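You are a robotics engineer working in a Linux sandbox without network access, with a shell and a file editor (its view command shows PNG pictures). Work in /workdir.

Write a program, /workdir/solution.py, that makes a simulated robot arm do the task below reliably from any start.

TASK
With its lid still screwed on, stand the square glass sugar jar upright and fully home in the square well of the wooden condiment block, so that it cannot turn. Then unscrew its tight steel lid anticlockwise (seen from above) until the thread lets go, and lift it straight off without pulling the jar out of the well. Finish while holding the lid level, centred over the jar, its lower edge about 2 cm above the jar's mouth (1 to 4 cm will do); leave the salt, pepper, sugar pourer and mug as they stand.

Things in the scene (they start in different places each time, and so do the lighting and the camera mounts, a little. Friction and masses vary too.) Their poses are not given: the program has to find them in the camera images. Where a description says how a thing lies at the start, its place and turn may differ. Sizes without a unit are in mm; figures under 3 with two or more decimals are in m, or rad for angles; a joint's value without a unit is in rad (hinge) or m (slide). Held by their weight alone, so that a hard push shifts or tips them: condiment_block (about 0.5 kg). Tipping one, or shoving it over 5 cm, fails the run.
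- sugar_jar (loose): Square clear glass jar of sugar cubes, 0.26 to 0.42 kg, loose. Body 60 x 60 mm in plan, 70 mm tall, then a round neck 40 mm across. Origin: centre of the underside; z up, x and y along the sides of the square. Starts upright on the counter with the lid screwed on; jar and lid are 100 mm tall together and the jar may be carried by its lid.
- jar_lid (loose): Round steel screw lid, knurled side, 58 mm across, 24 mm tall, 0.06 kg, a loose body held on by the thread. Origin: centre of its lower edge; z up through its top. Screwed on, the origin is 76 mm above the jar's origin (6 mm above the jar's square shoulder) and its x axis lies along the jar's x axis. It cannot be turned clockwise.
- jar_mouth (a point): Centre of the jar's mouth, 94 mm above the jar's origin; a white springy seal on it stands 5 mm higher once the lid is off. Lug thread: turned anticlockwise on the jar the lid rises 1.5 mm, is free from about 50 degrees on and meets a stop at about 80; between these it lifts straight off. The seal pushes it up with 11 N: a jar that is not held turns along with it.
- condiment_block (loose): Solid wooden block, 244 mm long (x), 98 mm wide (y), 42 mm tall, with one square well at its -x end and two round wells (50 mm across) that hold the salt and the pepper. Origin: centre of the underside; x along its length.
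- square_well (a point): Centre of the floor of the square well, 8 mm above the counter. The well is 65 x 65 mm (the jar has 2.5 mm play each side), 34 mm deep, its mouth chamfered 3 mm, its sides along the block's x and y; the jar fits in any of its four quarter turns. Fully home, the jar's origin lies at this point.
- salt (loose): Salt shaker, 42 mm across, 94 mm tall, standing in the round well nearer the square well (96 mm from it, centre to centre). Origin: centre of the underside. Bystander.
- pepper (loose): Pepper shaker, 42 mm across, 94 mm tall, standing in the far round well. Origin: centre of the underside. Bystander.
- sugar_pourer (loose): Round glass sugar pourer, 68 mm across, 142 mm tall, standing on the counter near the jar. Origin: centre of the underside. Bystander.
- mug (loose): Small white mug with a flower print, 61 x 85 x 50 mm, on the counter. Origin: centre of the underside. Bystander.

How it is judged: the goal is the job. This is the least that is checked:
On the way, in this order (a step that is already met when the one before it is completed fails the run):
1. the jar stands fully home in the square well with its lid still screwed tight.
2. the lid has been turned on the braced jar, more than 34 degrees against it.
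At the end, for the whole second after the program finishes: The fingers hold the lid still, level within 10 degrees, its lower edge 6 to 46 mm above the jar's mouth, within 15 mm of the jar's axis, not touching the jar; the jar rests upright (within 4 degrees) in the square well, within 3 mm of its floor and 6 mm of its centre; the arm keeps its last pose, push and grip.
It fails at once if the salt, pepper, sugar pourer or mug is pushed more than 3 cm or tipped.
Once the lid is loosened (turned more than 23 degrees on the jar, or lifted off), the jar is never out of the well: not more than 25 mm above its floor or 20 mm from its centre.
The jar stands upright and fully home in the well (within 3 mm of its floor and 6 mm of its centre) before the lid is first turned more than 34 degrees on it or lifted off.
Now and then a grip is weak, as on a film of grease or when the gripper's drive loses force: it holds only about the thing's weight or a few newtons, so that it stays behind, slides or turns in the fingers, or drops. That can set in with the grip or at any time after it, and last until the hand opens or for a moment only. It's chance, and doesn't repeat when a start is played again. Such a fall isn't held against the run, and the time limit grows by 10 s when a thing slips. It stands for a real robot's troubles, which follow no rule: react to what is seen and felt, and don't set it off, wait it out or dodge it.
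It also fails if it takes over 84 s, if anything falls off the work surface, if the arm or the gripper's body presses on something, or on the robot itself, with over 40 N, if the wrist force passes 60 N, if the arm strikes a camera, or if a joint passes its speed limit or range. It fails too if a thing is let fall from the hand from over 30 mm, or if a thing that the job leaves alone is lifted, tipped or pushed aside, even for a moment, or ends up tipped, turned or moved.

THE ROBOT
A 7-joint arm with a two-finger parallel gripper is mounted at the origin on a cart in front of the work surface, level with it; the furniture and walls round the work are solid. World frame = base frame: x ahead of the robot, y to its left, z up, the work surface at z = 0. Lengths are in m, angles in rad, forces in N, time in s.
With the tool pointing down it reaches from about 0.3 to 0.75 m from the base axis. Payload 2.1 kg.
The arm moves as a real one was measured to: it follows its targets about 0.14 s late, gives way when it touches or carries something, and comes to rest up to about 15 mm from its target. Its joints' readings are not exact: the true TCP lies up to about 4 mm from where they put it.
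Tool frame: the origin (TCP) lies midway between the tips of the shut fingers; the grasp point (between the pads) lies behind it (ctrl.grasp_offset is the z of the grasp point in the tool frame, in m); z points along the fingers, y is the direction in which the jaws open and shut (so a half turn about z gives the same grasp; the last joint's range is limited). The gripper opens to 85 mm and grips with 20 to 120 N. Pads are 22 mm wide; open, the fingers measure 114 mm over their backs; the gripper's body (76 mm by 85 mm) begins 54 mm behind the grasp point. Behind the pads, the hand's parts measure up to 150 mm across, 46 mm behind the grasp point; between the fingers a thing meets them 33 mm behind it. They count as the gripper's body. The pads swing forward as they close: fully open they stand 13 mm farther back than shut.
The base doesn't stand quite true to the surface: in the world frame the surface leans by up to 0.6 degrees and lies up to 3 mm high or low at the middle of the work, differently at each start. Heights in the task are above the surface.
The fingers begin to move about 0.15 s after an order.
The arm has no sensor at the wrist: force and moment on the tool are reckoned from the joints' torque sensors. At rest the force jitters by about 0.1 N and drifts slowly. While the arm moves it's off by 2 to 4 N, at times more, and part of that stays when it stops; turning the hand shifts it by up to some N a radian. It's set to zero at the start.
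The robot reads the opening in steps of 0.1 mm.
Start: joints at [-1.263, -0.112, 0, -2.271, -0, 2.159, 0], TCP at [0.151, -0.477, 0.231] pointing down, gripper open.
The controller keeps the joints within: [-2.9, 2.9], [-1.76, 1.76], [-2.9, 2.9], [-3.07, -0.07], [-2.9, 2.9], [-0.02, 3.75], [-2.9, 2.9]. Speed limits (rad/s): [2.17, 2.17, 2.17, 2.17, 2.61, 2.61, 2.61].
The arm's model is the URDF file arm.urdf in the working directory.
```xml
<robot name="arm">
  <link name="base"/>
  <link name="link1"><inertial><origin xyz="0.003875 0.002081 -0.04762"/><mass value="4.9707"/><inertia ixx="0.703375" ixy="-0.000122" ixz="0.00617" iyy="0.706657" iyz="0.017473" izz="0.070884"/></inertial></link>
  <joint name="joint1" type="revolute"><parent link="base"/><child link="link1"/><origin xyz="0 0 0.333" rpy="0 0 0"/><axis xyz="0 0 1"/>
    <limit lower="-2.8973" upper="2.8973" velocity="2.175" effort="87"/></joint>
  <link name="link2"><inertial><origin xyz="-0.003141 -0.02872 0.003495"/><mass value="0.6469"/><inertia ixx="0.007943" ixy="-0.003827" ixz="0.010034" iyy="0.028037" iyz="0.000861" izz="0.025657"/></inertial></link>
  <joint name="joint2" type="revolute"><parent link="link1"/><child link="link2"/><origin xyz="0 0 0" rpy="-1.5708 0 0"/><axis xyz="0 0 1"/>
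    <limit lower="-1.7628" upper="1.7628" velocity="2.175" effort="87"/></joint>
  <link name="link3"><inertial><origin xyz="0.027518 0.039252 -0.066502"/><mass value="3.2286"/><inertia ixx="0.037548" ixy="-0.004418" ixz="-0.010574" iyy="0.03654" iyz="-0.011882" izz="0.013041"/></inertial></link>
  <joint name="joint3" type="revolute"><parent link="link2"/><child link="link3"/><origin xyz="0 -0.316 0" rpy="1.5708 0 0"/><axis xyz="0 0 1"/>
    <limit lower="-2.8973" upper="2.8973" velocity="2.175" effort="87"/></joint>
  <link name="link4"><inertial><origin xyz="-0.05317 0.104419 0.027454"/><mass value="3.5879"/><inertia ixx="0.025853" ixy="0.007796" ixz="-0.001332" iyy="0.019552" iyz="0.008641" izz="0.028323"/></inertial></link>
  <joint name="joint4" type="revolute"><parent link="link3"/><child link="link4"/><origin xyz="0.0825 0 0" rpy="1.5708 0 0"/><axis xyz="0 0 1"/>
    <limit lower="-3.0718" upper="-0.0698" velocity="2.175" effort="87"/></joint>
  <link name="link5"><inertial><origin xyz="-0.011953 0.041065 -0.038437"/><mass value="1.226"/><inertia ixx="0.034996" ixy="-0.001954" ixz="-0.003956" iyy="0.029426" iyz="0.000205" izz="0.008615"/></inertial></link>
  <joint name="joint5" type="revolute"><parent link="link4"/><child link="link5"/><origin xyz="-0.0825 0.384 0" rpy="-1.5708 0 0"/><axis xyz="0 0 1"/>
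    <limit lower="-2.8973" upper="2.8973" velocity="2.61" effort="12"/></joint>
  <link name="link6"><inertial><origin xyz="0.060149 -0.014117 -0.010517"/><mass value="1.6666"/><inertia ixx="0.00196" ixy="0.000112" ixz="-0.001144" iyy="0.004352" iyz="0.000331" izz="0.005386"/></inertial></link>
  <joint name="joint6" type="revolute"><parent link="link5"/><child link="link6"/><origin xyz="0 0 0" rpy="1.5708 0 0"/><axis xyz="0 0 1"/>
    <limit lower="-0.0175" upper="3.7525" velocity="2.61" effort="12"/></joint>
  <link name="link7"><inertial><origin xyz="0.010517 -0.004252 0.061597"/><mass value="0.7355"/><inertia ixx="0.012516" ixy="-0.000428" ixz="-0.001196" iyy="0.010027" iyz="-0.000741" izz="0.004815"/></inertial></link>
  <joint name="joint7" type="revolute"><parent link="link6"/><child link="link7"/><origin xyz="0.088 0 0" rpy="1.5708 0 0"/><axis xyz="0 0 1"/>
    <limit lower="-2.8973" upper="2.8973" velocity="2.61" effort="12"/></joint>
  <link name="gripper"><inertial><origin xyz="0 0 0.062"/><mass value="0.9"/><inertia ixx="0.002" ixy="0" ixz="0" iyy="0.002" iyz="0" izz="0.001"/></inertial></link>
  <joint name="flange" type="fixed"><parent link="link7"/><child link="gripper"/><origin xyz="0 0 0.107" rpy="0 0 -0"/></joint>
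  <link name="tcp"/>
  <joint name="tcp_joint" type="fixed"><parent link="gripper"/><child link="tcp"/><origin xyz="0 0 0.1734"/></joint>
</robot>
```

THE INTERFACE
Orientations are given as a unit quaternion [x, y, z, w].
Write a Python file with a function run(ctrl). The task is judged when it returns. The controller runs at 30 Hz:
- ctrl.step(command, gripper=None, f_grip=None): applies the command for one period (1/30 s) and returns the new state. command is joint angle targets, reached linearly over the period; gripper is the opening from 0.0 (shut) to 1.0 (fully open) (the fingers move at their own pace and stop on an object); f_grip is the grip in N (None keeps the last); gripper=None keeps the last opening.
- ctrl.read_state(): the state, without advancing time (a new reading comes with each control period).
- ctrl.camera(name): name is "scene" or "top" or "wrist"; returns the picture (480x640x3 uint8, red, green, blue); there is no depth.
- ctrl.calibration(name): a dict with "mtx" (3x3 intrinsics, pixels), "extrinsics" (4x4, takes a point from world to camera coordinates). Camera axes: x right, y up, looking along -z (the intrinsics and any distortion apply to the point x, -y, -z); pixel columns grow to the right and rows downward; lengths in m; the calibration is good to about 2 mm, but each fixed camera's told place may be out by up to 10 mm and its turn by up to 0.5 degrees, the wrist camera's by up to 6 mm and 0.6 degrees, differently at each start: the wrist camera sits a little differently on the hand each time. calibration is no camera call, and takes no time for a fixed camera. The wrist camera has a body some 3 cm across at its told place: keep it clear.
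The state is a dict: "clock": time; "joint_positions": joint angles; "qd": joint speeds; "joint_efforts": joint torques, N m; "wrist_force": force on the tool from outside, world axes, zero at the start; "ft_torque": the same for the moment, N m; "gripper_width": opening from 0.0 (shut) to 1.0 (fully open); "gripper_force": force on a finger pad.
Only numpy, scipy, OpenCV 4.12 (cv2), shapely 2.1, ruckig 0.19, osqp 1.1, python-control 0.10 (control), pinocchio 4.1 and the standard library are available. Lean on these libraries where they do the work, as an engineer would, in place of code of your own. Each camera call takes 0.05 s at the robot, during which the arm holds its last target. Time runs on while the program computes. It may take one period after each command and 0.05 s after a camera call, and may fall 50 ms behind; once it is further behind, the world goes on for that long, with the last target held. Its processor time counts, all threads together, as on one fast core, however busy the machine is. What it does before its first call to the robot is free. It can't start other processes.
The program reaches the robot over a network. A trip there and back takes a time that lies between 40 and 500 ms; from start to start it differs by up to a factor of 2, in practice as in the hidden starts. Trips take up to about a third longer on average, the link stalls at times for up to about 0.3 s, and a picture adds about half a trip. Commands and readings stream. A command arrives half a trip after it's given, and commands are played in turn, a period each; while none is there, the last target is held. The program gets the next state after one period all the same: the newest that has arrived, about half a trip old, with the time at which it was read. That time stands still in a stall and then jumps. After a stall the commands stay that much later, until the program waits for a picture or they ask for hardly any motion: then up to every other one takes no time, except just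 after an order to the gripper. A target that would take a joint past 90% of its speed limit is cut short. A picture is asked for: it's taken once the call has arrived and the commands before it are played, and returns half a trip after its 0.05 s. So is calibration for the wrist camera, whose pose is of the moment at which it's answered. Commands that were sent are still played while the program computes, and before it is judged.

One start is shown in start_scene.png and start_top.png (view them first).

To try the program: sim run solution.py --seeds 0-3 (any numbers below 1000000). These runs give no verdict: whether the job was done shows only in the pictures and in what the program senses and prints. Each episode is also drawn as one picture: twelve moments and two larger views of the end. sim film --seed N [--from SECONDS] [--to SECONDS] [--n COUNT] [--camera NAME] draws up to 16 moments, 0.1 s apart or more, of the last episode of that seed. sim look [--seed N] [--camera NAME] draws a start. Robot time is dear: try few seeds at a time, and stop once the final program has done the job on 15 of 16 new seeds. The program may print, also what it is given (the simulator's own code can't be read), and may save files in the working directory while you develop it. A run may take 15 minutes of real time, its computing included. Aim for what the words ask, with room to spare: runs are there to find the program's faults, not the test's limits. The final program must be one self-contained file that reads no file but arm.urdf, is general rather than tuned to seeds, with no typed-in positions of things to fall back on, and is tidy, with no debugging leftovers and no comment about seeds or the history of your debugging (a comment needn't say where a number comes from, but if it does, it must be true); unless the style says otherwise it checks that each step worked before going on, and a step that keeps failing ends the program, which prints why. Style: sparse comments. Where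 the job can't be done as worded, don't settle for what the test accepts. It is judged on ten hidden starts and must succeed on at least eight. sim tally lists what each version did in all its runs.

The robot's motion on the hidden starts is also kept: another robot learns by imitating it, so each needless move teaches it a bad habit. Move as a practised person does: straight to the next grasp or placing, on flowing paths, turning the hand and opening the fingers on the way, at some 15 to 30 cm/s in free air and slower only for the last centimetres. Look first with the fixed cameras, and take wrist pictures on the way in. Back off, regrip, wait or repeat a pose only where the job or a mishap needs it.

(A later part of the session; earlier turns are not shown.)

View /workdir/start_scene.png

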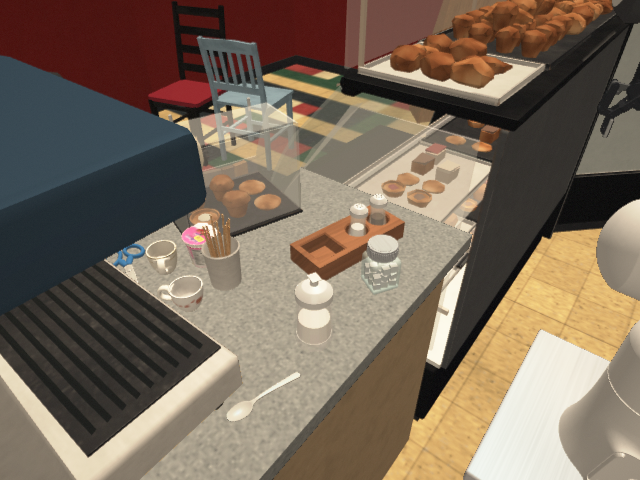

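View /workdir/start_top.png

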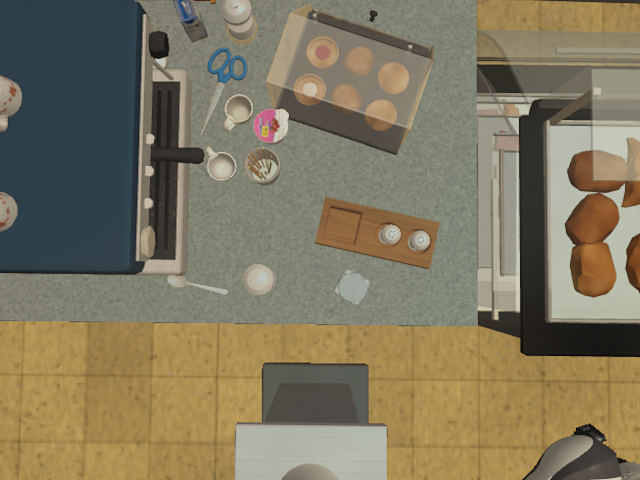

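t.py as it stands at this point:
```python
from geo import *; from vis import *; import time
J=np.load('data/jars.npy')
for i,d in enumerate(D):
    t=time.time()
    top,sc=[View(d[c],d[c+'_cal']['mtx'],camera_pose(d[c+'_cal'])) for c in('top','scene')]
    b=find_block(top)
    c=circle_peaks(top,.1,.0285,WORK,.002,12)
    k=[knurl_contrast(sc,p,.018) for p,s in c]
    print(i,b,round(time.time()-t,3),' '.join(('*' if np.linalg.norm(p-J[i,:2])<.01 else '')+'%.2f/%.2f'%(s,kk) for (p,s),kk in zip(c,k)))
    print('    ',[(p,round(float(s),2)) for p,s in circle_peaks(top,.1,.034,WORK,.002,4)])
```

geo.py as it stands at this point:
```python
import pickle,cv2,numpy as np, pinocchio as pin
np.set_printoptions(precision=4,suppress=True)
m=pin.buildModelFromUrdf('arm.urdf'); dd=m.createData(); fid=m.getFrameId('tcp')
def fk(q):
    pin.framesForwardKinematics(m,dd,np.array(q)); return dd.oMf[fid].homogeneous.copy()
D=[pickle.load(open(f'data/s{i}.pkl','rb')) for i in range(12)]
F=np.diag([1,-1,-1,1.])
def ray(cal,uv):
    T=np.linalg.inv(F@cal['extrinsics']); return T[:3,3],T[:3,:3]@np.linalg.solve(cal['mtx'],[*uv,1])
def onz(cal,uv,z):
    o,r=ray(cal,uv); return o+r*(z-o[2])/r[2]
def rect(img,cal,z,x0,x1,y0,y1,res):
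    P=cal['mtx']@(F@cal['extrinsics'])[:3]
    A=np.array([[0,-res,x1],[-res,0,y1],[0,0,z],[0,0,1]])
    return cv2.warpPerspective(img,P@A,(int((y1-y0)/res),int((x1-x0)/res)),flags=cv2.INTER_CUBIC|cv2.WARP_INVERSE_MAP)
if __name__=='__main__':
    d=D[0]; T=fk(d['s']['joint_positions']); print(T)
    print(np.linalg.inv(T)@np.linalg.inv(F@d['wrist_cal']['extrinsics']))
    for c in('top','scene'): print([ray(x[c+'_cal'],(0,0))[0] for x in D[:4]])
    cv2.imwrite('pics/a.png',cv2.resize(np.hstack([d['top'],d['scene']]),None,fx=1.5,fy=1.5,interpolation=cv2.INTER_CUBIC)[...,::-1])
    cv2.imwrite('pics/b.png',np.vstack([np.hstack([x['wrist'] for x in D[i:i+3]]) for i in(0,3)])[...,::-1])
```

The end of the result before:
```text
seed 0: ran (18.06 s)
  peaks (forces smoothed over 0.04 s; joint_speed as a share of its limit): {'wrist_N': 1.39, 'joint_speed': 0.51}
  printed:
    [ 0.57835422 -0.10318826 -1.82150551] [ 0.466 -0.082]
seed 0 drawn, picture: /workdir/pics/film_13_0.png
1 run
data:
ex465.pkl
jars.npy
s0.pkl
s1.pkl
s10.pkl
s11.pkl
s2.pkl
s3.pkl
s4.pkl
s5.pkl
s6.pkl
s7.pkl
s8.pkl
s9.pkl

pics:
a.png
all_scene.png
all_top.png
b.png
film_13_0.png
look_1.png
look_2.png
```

```bash
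cd /workdir; python3 -c "import matplotlib; print('mpl')"; cat > t.py <<'E'
from geo import *
log,pics,b,j=pickle.load(open('data/ex465.pkl','rb'))
for i,(p,q,s) in enumerate(log):
    if i%6: continue
    T=fk(s['joint_positions']); a=np.r_[T[:3,3],np.arctan2(T[1,0],T[0,0])]
    print(i,'%.2f'%s['clock'],p,((a-p)*1000).round(1),((s['joint_positions']-q)*1000).round(1),s['wrist_force'].round(1),s['ft_torque'].round(2),round(s['gripper_width'],2))
for im,a,c in pics: print(a['clock'],c['clock'])
cv2.imwrite('pics/a.png',np.vstack([np.hstack([x[0] for x in pics[i:i+2]]) for i in (0,2)])[...,::-1])
E
python3 t.py | tr -s ' '
```

View /workdir/pics/a.png

View /workdir/pics/film_13_0.png

```text
mpl
0 0.89 [ 0.1515 -0.4764 0.2315 -1.263 ] [-0. -0. -0. -0.] [-0. -0.2 0. -0.3 0. 0.4 -0. ] [ 0.1 -0.2 0.1] [-0.03 0. -0.01] 1.0
6 1.06 [ 0.1527 -0.473 0.2324 -1.2547] [-1.2 -3.4 -0.9 -8.3] [-4.5 9.3 0. 8. 0. 1.5 3.8] [-0.1 -0.2 -0.1] [-0.02 -0. -0. ] 1.0
12 1.30 [ 0.1587 -0.4568 0.2363 -1.2154] [ -7.2 -19.6 -4.8 -47.6] [-26.6 53.5 0. 45.8 0. 8. 21. ] [ 0.1 -0.2 0. ] [-0.03 -0. -0.01] 1.0
18 1.49 [ 0.1723 -0.4232 0.2443 -1.1311] [ -20.5 -53. -13. -130.9] [-78.4 143.1 0.5 116.9 0. 26.1 53. ] [-0.2 -0.4 0.1] [-0.06 0.01 -0.02] 1.0
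24 1.66 [ 0.1955 -0.3731 0.2554 -0.9993] [ -39.1 -98.5 -25.6 -246.5] [-164. 263.5 1.6 197. 0. 62.1 84. ] [ 0.2 0.2 -1.6] [0.06 0.04 0.04] 1.0
30 1.85 [ 0.2291 -0.3125 0.2673 -0.8282] [ -60.4 -138.5 -34.8 -357.4] [-277.8 344.5 3.3 231.9 -0. 99.2 82.9] [-0.9 -1.3 -1.3] [-0.23 0.2 -0.03] 1.0
36 2.05 [ 0.2715 -0.2495 0.2766 -0.635 ] [ -80.8 -159.3 -32.3 -440.5] [-397.5 316.3 6.8 191.1 0. 105.9 49.6] [-1.1 -1. -1.3] [-0.17 0.26 -0. ] 1.0
42 2.27 [ 0.3187 -0.1923 0.2805 -0.4427] [ -91.9 -149.5 -19.2 -457.9] [-453.4 161.2 13.2 83.7 0. 57.5 16.5] [-4.9 -0.1 -0. ] [-0.09 0.88 0.09] 1.0
48 2.48 [ 0.3647 -0.1465 0.2772 -0.2742] [-102.3 -132.9 -4.2 -455.5] [-449.2 -19.6 17.9 -24.1 0. -6.6 21.8] [-3.6 -1.3 -2.1] [-0.3 0.66 0.02] 1.0
54 2.67 [ 0.4039 -0.1146 0.2671 -0.146 ] [-104.1 -110.9 11.2 -411.2] [-382.3 -155.5 17.9 -96.5 0. -62.2 44.1] [-4.4 0.4 -0.2] [-0. 0.8 0.14] 1.0
60 2.89 [ 0.4328 -0.0956 0.2523 -0.0636] [ -90.8 -67.1 26. -292.6] [-240.5 -239.2 17.9 -136.4 0. -98.4 67.5] [-4.3 -0.2 -0.3] [-0.08 0.78 0.15] 1.0
66 3.05 [ 0.4509 -0.0863 0.2363 -0.0209] [ -80. -42.1 39.1 -221.3] [-158.6 -266. 17.9 -137.9 0. -112.9 78.5] [-2.9 -0.6 -1.1] [-0.23 0.58 0.08] 1.0
72 3.27 [ 0.4604 -0.0829 0.2228 -0.0044] [ -51.3 -16.9 39. -116.9] [ -76.5 -201.5 17.9 -91.8 0. -95.4 57. ] [-5.8 -0.7 1.1] [-0.18 1.06 0.24] 1.0
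78 3.48 [ 0.4645 -0.0821 0.214 -0.0004] [-30.3 -5.4 29.4 -57.8] [ -39.8 -128.8 17.8 -51.2 0. -71.7 35. ] [-6.6 -0.7 0.5] [-0.18 1.2 0.3 ] 1.0
84 3.63 [ 0.4659 -0.082 0.2104 -0. ] [-19. -1. 19.4 -32.2] [-25.1 -81.7 17.1 -31.5 0. -49.6 23.7] [-5.4 -3. -2. ] [-0.67 0.97 0.2 ] 1.0
90 3.88 [ 0.466 -0.082 0.21 0. ] [ -9.7 0.9 4.8 -17.2] [-16.5 -32.7 15.9 -20.6 0. -15.8 16.3] [-5.6 -2.7 -0.4] [-0.56 0.99 0.23] 1.0
96 4.08 [ 0.466 -0.082 0.21 0. ] [ -7.2 0.9 -0.8 -14.9] [-15.2 -16.9 15.4 -19.1 0. -2.8 14.9] [-6.4 -0.9 -0.2] [-0.22 1.11 0.28] 1.0
102 4.25 [ 0.466 -0.082 0.21 0. ] [ -6.7 0.9 -1.9 -14.6] [-15. -13.7 15.3 -18.8 0. -0.1 14.6] [-5.7 -0.7 0. ] [-0.23 1.01 0.25] 1.0
108 4.49 [ 0.466 -0.082 0.21 0. ] [ -6.4 0.8 -1.6 -14.5] [-15. -13.7 15.3 -18.1 0. -0.1 14.6] [-6.1 -0.9 -0.6] [-0.28 1.05 0.25] 1.0
114 4.67 [ 0.466 -0.082 0.21 0. ] [ -6.4 0.8 -1.6 -14.5] [-15. -13.7 15.3 -18. 0. -0.1 14.6] [-6.1 -0.9 -0.6] [-0.29 1.06 0.27] 1.0
120 5.33 [ 0.466 -0.082 0.21 0. ] [ -6.4 0.8 -1.5 -14.5] [-15. -13.7 15.3 -18. 0. -0.1 14.6] [-6. -1.1 -0.4] [-0.29 1.06 0.26] 1.0
126 5.56 [ 0.466 -0.082 0.2048 0. ] [ -6.4 0.8 3.7 -14.5] [-15. -21. 15.3 -11.3 0. -14.1 14.6] [-6. -1.1 -0.4] [-0.3 1.06 0.27] 1.0
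132 5.78 [ 0.466 -0.082 0.1874 0. ] [ -6.4 0.8 21. -14.5] [-15. -47.3 15.3 9.5 0. -61.2 14.6] [-6. -1.1 -0.3] [-0.3 1.06 0.27] 1.0
138 5.97 [ 0.466 -0.082 0.1657 0. ] [ -5.6 0.7 41.8 -14.5] [ -14.9 -80.9 15.3 32.2 0. -116.1 14.6] [-5.9 -1.9 0.1] [-0.41 1.04 0.24] 1.0
144 6.14 [ 0.466 -0.082 0.1521 0. ] [ -2.7 0.3 48.8 -14.4] [ -14.9 -88.7 15.3 44. 0. -134.3 14.6] [-5.5 -1.1 -0.4] [-0.32 0.97 0.23] 1.0
150 6.38 [ 0.466 -0.082 0.15 0. ] [ -0.4 -0.1 29.4 -14.3] [-14.9 -52.5 15.2 28.1 0. -82.1 14.6] [-4. -1.4 -0. ] [-0.33 0.72 0.16] 1.0
156 6.58 [ 0.466 -0.082 0.15 0. ] [ -0.9 0.1 8.5 -14.2] [-14.8 -14.5 15.2 10.6 -0. -31.1 14.6] [-5.8 -1.3 -0.6] [-0.3 0.98 0.24] 1.0
162 6.78 [ 0.466 -0.082 0.15 0. ] [ -0.7 0.1 -0.2 -14.2] [-14.7 4.2 15.1 7.1 0. -12.6 14.6] [-6. -0.7 -0.9] [-0.22 1.05 0.27] 1.0
168 6.97 [ 0.466 -0.082 0.15 0. ] [ -0.5 0.1 -0.4 -14.2] [-14.6 4.9 15.1 7.1 0. -11.4 14.6] [-6.7 -0.5 -0.5] [-0.2 1.13 0.29] 1.0
174 7.17 [ 0.466 -0.082 0.15 0. ] [ -0.5 0.1 -0.4 -14.1] [-14.6 4.9 15.1 7.1 0. -11.2 14.5] [-6.7 -0.3 -0.7] [-0.19 1.14 0.3 ] 1.0
180 7.84 [ 0.466 -0.082 0.15 0. ] [ -0.5 0.1 -0.4 -14.1] [-14.6 4.8 15.1 6.9 0. -11.2 14.5] [-6.4 -0.4 -0.5] [-0.19 1.12 0.29] 1.0
186 8.04 [ 0.4688 -0.082 0.15 0. ] [ -3.2 0.1 -0.4 -14.1] [-15.6 -2.6 15.1 -1.9 0. -9.7 13.6] [-6.5 -0.3 -0.6] [-0.19 1.11 0.29] 1.0
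192 8.25 [ 0.469 -0.082 0.15 0. ] [ -3.5 0.1 -0.4 -14.1] [-15.7 -3.2 15. -2.6 0. -9.6 13.5] [-6.5 -0.5 -0.4] [-0.2 1.13 0.29] 1.0
198 8.43 [ 0.469 -0.082 0.15 0. ] [ -3.1 0.3 -0.3 -13.7] [-15.3 -3.2 15. -2.6 0. -8.5 13.5] [-6.7 -0.8 -0.3] [-0.23 1.16 0.3 ] 1.0
204 8.65 [ 0.469 -0.082 0.15 0. ] [ -2.9 0.5 -0.2 -13.1] [-14.6 -3.2 15. -2.7 0. -7.9 13.5] [-6.4 -0.8 -0.4] [-0.23 1.13 0.28] 1.0
210 8.84 [ 0.469 -0.082 0.15 0. ] [ -2.9 0.5 -0.2 -13.1] [-14.6 -3.2 15. -2.6 0. -7.8 13.5] [-6.5 -0.7 -0.3] [-0.23 1.13 0.29] 1.0
216 9.05 [ 0.469 -0.0814 0.15 0. ] [ -2.9 -0.1 -0.2 -13.1] [-15.9 -2.9 15. -2.3 0. -7.9 12.2] [-6.5 -0.8 -0.5] [-0.24 1.14 0.29] 1.0
222 9.23 [ 0.469 -0.079 0.15 0. ] [ -2.9 -2.5 -0.2 -13.2] [-20.8 -1.8 14.9 -1. 0. -8.1 7.3] [-6.6 -0.8 -0.3] [-0.24 1.14 0.29] 1.0
228 9.45 [ 0.469 -0.079 0.15 0. ] [ -2.8 -2.1 -0.2 -12.4] [-20. -1.8 14.9 -1. 0. -8.1 7.3] [-6.8 -1.1 -0.6] [-0.31 1.19 0.29] 1.0
234 9.66 [ 0.469 -0.079 0.15 0. ] [-2.5 -0.1 -0.2 -7.9] [-15.5 -1.8 14.9 -1. 0. -8.1 7.2] [-6.5 -2.5 -0.6] [-0.54 1.14 0.27] 1.0
240 9.84 [ 0.469 -0.079 0.15 0. ] [-2.4 0.3 -0.2 -7.1] [-14.6 -1.8 14.8 -1. 0. -8.1 7.3] [-6.3 -3. -0.5] [-0.62 1.11 0.25] 1.0
246 10.05 [ 0.469 -0.079 0.15 0. ] [-2.4 0.1 -0.2 -7.6] [-14.6 -1.8 14.3 -1. 0. -8.1 7.2] [-6.6 -3.2 -0.5] [-0.64 1.16 0.26] 1.0
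252 10.25 [ 0.469 -0.079 0.1511 -0. ] [-2.4 0.1 -1.3 -7.6] [-14.5 0.3 14.3 -1.8 0. -5.2 7.4] [-6.6 -3.1 -0.1] [-0.63 1.13 0.26] 1.0
258 10.44 [ 0.4694 -0.0791 0.1592 -0. ] [-2.9 0.2 -9.4 -7.5] [-14.6 14.1 14.3 -10.3 0. 17.1 7.2] [-6.5 -3. -0.2] [-0.63 1.13 0.26] 1.0
264 10.64 [ 0.475 -0.0774 0.1755 -0.0014] [ -8.5 -1.5 -25.8 -6.2] [-20. 27.7 14.3 -43.3 0. 63.7 0.5] [-6.6 -3.1 -0.4] [-0.63 1.13 0.26] 1.0
270 10.78 [ 0.4935 -0.0709 0.1932 -0.0121] [-26.9 -8. -43.4 4.4] [ -38.8 6.3 14.3 -119.4 0. 118.6 -29. ] [-6.7 -3. -0.3] [-0.6 1.16 0.27] 1.0
276 11.03 [ 0.5256 -0.0591 0.2023 -0.0515] [-53.7 -20.1 -45.2 45.2] [ -68.2 -67.9 14.2 -213.4 0. 141.7 -99.2] [-6.2 -2.1 -2.6] [-0.53 1.09 0.24] 1.0
282 11.24 [ 0.5604 -0.0461 0.1976 -0.1395] [-76.4 -29.9 -20.9 140.7] [ -87.5 -171.1 14. -274.3 0. 102.4 -214.1] [-7.3 -3.1 -2.4] [-0.71 1.3 0.3 ] 1.0
288 11.46 [ 0.5846 -0.0369 0.1818 -0.2699] [-77.9 -27.8 19.6 246.4] [ -77.8 -244.6 14. -264.7 0. 34.2 -310.2] [-5.5 -2.7 -1. ] [-0.61 1.02 0.19] 1.0
294 11.66 [ 0.5946 -0.0332 0.1639 -0.4002] [-56.2 -16.9 43. 307.7] [ -51.1 -223.2 14. -185. 0. -16.4 -344.8] [-5.9 -1.7 0.6] [-0.37 1.08 0.23] 1.0
300 11.86 [ 0.5964 -0.0325 0.1527 -0.4804] [-29.2 -5.9 38.1 273.4] [ -27.6 -137.7 14. -87.7 -0. -39.4 -287.1] [-4.7 -1.1 -0.9] [-0.33 0.89 0.19] 1.0
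306 12.05 [ 0.5965 -0.0325 0.15 -0.4999] [-13.1 -0.6 18.9 168.1] [ -16.7 -60.4 14. -32.2 0. -30.8 -171.1] [-4.9 -0.8 -1.3] [-0.26 0.9 0.18] 1.0
312 12.25 [ 0.5965 -0.0325 0.15 -0.5 ] [-7. 0.3 2.2 68.4] [-14.1 -17.2 13.4 -17.1 0. -7.7 -69.5] [-5. 0.8 -0.2] [0.05 0.9 0.21] 1.0
318 12.41 [ 0.5965 -0.0325 0.15 -0.5 ] [-6.3 -0.1 -2.7 30. ] [-14.1 -7.4 12.7 -16.6 -0. 0.3 -31.9] [-5.7 0.4 -0.2] [-0. 0.96 0.21] 1.0
324 12.64 [ 0.5965 -0.0325 0.15 -0.5 ] [-5.7 -0.4 -2.4 17.2] [-14.1 -6.9 12.3 -15.3 0. 0.8 -19.5] [-4.3 0.7 0.1] [0.06 0.76 0.17] 1.0
330 12.83 [ 0.5965 -0.0325 0.15 -0.5 ] [-5.5 -0.4 -2.2 16. ] [-14.1 -6.9 12.3 -14.9 0. 0.8 -18.2] [-4. 0.8 -0. ] [0.07 0.71 0.17] 1.0
336 13.05 [ 0.5965 -0.0325 0.15 -0.5 ] [-5.5 -0.4 -2.2 15.8] [-14.1 -6.9 12.3 -14.9 -0. 0.8 -18. ] [-4. 0.7 -0.1] [0.06 0.71 0.16] 1.0
342 13.73 [ 0.5965 -0.0325 0.15 -0.4873] [-5.5 -0.4 -2.2 3.1] [-14.1 -6.9 12.3 -14.9 0. 0.8 -5.3] [-4. 0.7 0. ] [0.05 0.72 0.16] 1.0
348 13.93 [ 0.5965 -0.0325 0.15 -0.3925] [ -5.5 -0.4 -2.2 -91.8] [-14.1 -6.9 12.3 -14.9 0. 0.8 89.5] [-4. 0.6 0.1] [0.05 0.72 0.17] 1.0
354 14.13 [ 0.5965 -0.0325 0.15 -0.1922] [ -5.5 -0.4 -2.2 -291.9] [-14. -6.9 12.3 -14.8 0. 0.8 289.8] [-4.1 0.7 -0.1] [0.04 0.73 0.17] 0.9
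360 14.34 [ 0.5965 -0.0325 0.15 0.0729] [ -5.4 0.8 -2.2 -510.7] [-12.1 -6.9 12.3 -14.8 0. 0.8 510.5] [-4.7 -0.6 -0.6] [-0.19 0.83 0.13] 0.68
366 14.50 [ 0.5965 -0.0325 0.15 0.3318] [ -5.4 1. -2.2 -650.9] [-11.7 -6.9 12.3 -14.8 0. 0.8 651.1] [-4.9 -0.8 0.4] [-0.24 0.85 0.16] 0.68
372 14.74 [ 0.5965 -0.0325 0.15 0.5159] [ -5.4 0.8 -2.2 -552.5] [-11.7 -6.9 11.9 -14.8 0. 0.8 552.3] [-5.6 -2.2 -1.1] [-0.49 0.98 0.22] 0.68
378 14.95 [ 0.5965 -0.0325 0.15 0.5933] [ -5.4 0.6 -2.2 -359.7] [-11.7 -6.9 11.6 -14.8 -0. 0.8 359.2] [-6. -2.6 -0.8] [-0.58 1.01 0.29] 0.68
384 15.07 [ 0.5965 -0.0325 0.15 0.6 ] [ -5.4 0.5 -2.2 -227.5] [-11.7 -6.9 11.6 -14.8 0. 0.8 227. ] [-6.8 -4.5 0.5] [-0.89 1.15 0.36] 0.68
390 15.32 [ 0.5965 -0.0325 0.15 0.6 ] [ -5.4 0.5 -2.2 -57.6] [-11.7 -6.9 11.6 -14.8 0. 0.8 57.1] [-6.2 -5. -0.2] [-1. 1.04 0.36] 0.68
396 15.54 [ 0.5965 -0.0325 0.15 0.6 ] [ -5.4 0.6 -2.2 -20.2] [-11.7 -6.9 11.6 -14.8 0. 0.8 19.8] [-6.9 -5.7 -1. ] [-1.17 1.16 0.41] 0.68
402 15.71 [ 0.5965 -0.0325 0.15 0.6 ] [ -5.4 0.6 -2.2 -15.8] [-11.5 -6.9 11.6 -14.8 0. 0.8 15.5] [-5.9 -5.2 -0.9] [-1.1 0.98 0.35] 0.68
408 15.88 [ 0.5965 -0.0325 0.15 0.6 ] [ -5.4 0.7 -2.2 -14.9] [-11.4 -6.9 11.6 -14.8 0. 0.8 14.7] [-6.1 -5.3 -1.2] [-1.1 1.02 0.37] 0.68
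4.8667 5.2917
7.3167 7.8083
13.0833 13.5417
16.0583 16.575
```

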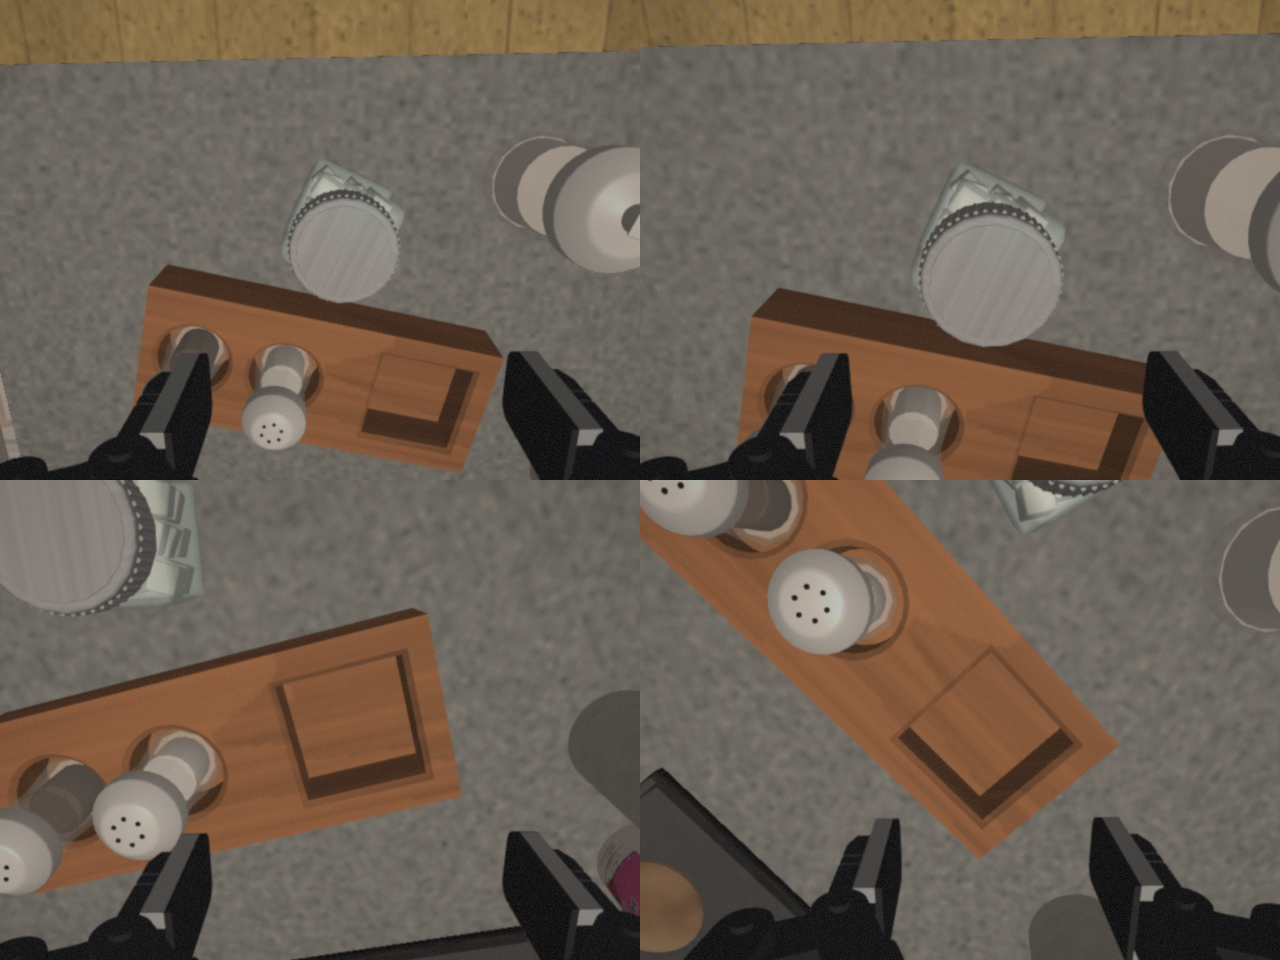

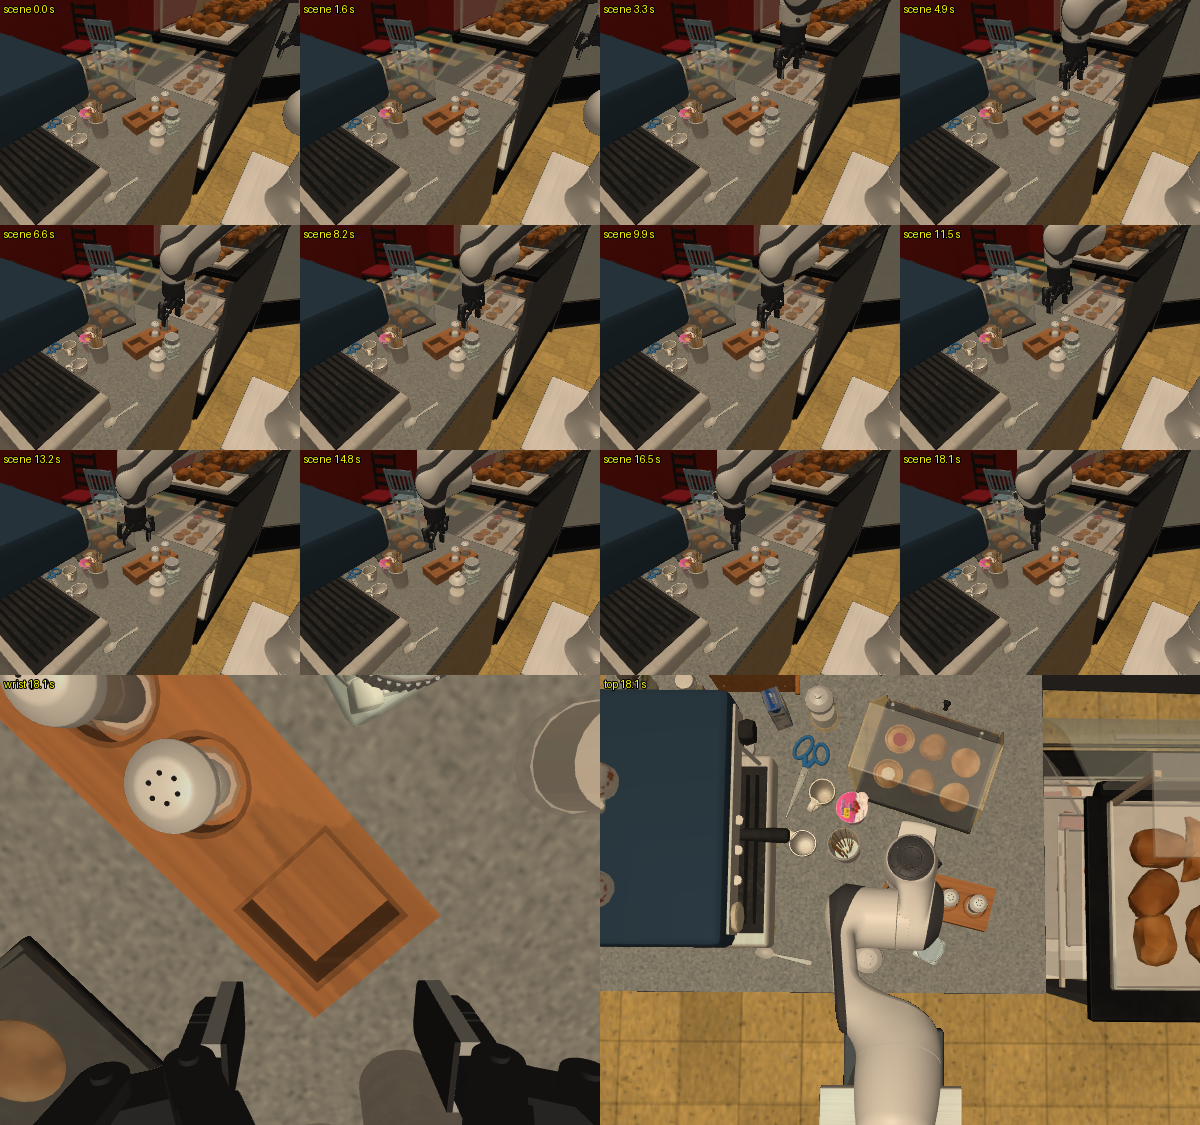

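```bash
cd /workdir; cat > t.py <<'E'
from geo import *
import matplotlib; matplotlib.use('Agg'); import matplotlib.pyplot as plt
log,pics,b,j=pickle.load(open('data/ex465.pkl','rb'))
Q=np.array([l[2]['joint_positions'] for l in log]);C=np.array([l[1] for l in log]);t=np.array([l[2]['clock'] for l in log]);V=np.array([l[2]['qd'] for l in log])
g=m.getFrameId('gripper')
fig,ax=plt.subplots(8,1,figsize=(18,16))
# command timeline: constant offset in each stretch between pictures
tc=np.zeros(len(t))
for a,e in((0,120),(120,180),(180,340),(340,len(t))):
    i=np.arange(a,e); tc[a:e]=i/30+np.median(t[a:e]-i/30)
ax[7].plot(t-tc)
for kx in(400,750):
  for dl in (.38,):
    Cd=np.array([np.interp(t-dl,tc,C[:,k]) for k in range(7)]).T
    R=[]
    for q,c,v in zip(Q,Cd,V):
        J=pin.computeFrameJacobian(m,dd,q,g,pin.LOCAL_WORLD_ALIGNED)
        K=J.T@np.diag([kx]*3+[15]*3)@J+np.diag([40,30,50,25,35,25,10]);Dm=J.T@np.diag([37]*3+[2]*3)@J+np.diag([4,6,5,5,3,2,1])
        R.append(K@(c-q)-Dm@v)
    R=np.array(R)
    for k in range(7): ax[k].plot(R[:,k],label=str(kx)); ax[k].set_ylim(-3,3); ax[k].grid(True)
for k in range(7): ax[k].plot(np.clip(V[:,k]*20,-2,2),'k:')
plt.tight_layout();plt.savefig('pics/a.png',dpi=90)
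E
python3 t.py
```

View /workdir/pics/a.png

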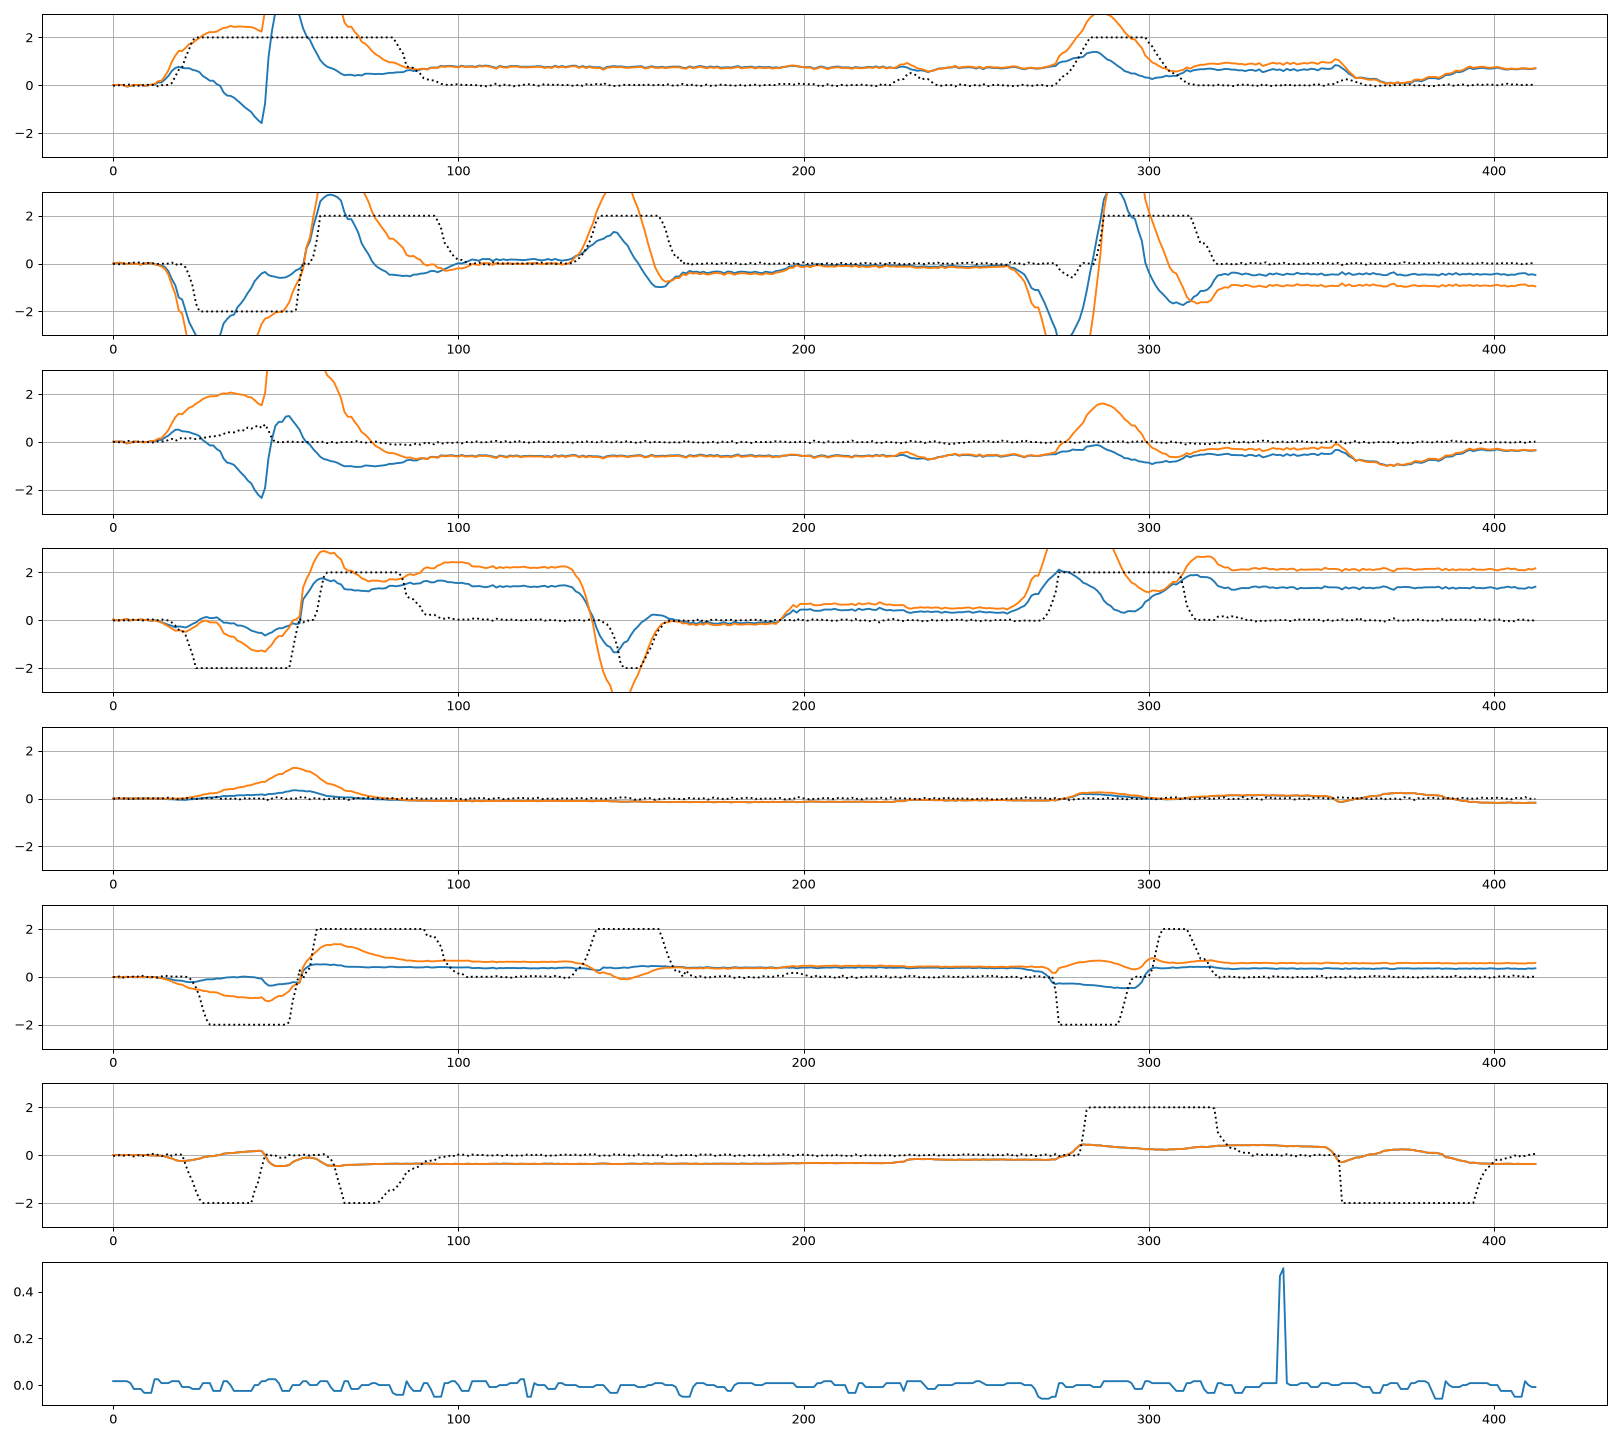

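```bash
cd /workdir; cat > t.py <<'E'
from geo import *
from scipy.signal import savgol_filter as sg
import matplotlib; matplotlib.use('Agg'); import matplotlib.pyplot as plt
log,pics,b,j=pickle.load(open('data/ex465.pkl','rb'))
Q=np.array([l[2]['joint_positions'] for l in log]);C=np.array([l[1] for l in log]);t=np.array([l[2]['clock'] for l in log]);V=np.array([l[2]['qd'] for l in log])
g=m.getFrameId('gripper')
tc=np.zeros(len(t))
for a,e in((0,120),(120,180),(180,338),(338,len(t))):
    i=np.arange(a,e); tc[a:e]=i/30+np.median(t[a:e]-i/30)
tu,iu=np.unique(t,return_index=True); T=np.arange(t[0],t[-1],1/30)
from scipy.interpolate import CubicSpline
Q=CubicSpline(tu,Q[iu])(T); V=np.array([np.interp(T,tu,V[iu,k]) for k in range(7)]).T; A=sg(V,5,2,1,1/30,axis=0)
Ks=[];Z=[]
for q,v,a in zip(Q,V,A):
    J=pin.computeFrameJacobian(m,dd,q,g,pin.LOCAL_WORLD_ALIGNED)
    Ks.append(J.T@np.diag([400]*3+[15]*3)@J+np.diag([40,30,50,25,35,25,10]));Dm=J.T@np.diag([37]*3+[2]*3)@J+np.diag([4,6,5,5,3,2,1])
    Z.append(Dm@v+pin.rnea(m,dd,q,v,a).copy()-pin.rnea(m,dd,q,0*v,0*a))
Ks=np.array(Ks);Z=np.array(Z)
fig,ax=plt.subplots(7,1,figsize=(18,16))
for dl in (.36,.38,.40,.42):
    Cd=np.array([np.interp(T-dl,tc,C[:,k]) for k in range(7)]).T
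    R=np.einsum('nij,nj->ni',Ks,Cd-Q)-Z
    for k in range(7): ax[k].plot(T,R[:,k],label=str(dl)); ax[k].set_ylim(-3,3); ax[k].grid(True)
for k in range(7): ax[k].plot(T,np.clip(V[:,k]*20,-2,2),'k:');ax[k].plot(T,A[:,k],'m:')
ax[0].legend();plt.tight_layout();plt.savefig('pics/a.png',dpi=90)
cv2.imwrite('pics/b.png',np.vstack([np.hstack([cv2.resize(pics[1][0][140:360,240:460],(770,770),interpolation=cv2.INTER_CUBIC),cv2.resize(pics[2][0][110:330,250:470],(770,770),interpolation=cv2.INTER_CUBIC)]),cv2.resize(pics[2][0][330:480,100:620],(1540,444),interpolation=cv2.INTER_CUBIC)])[...,::-1])
E
python3 t.py
```

View /workdir/pics/a.png

View /workdir/pics/b.png

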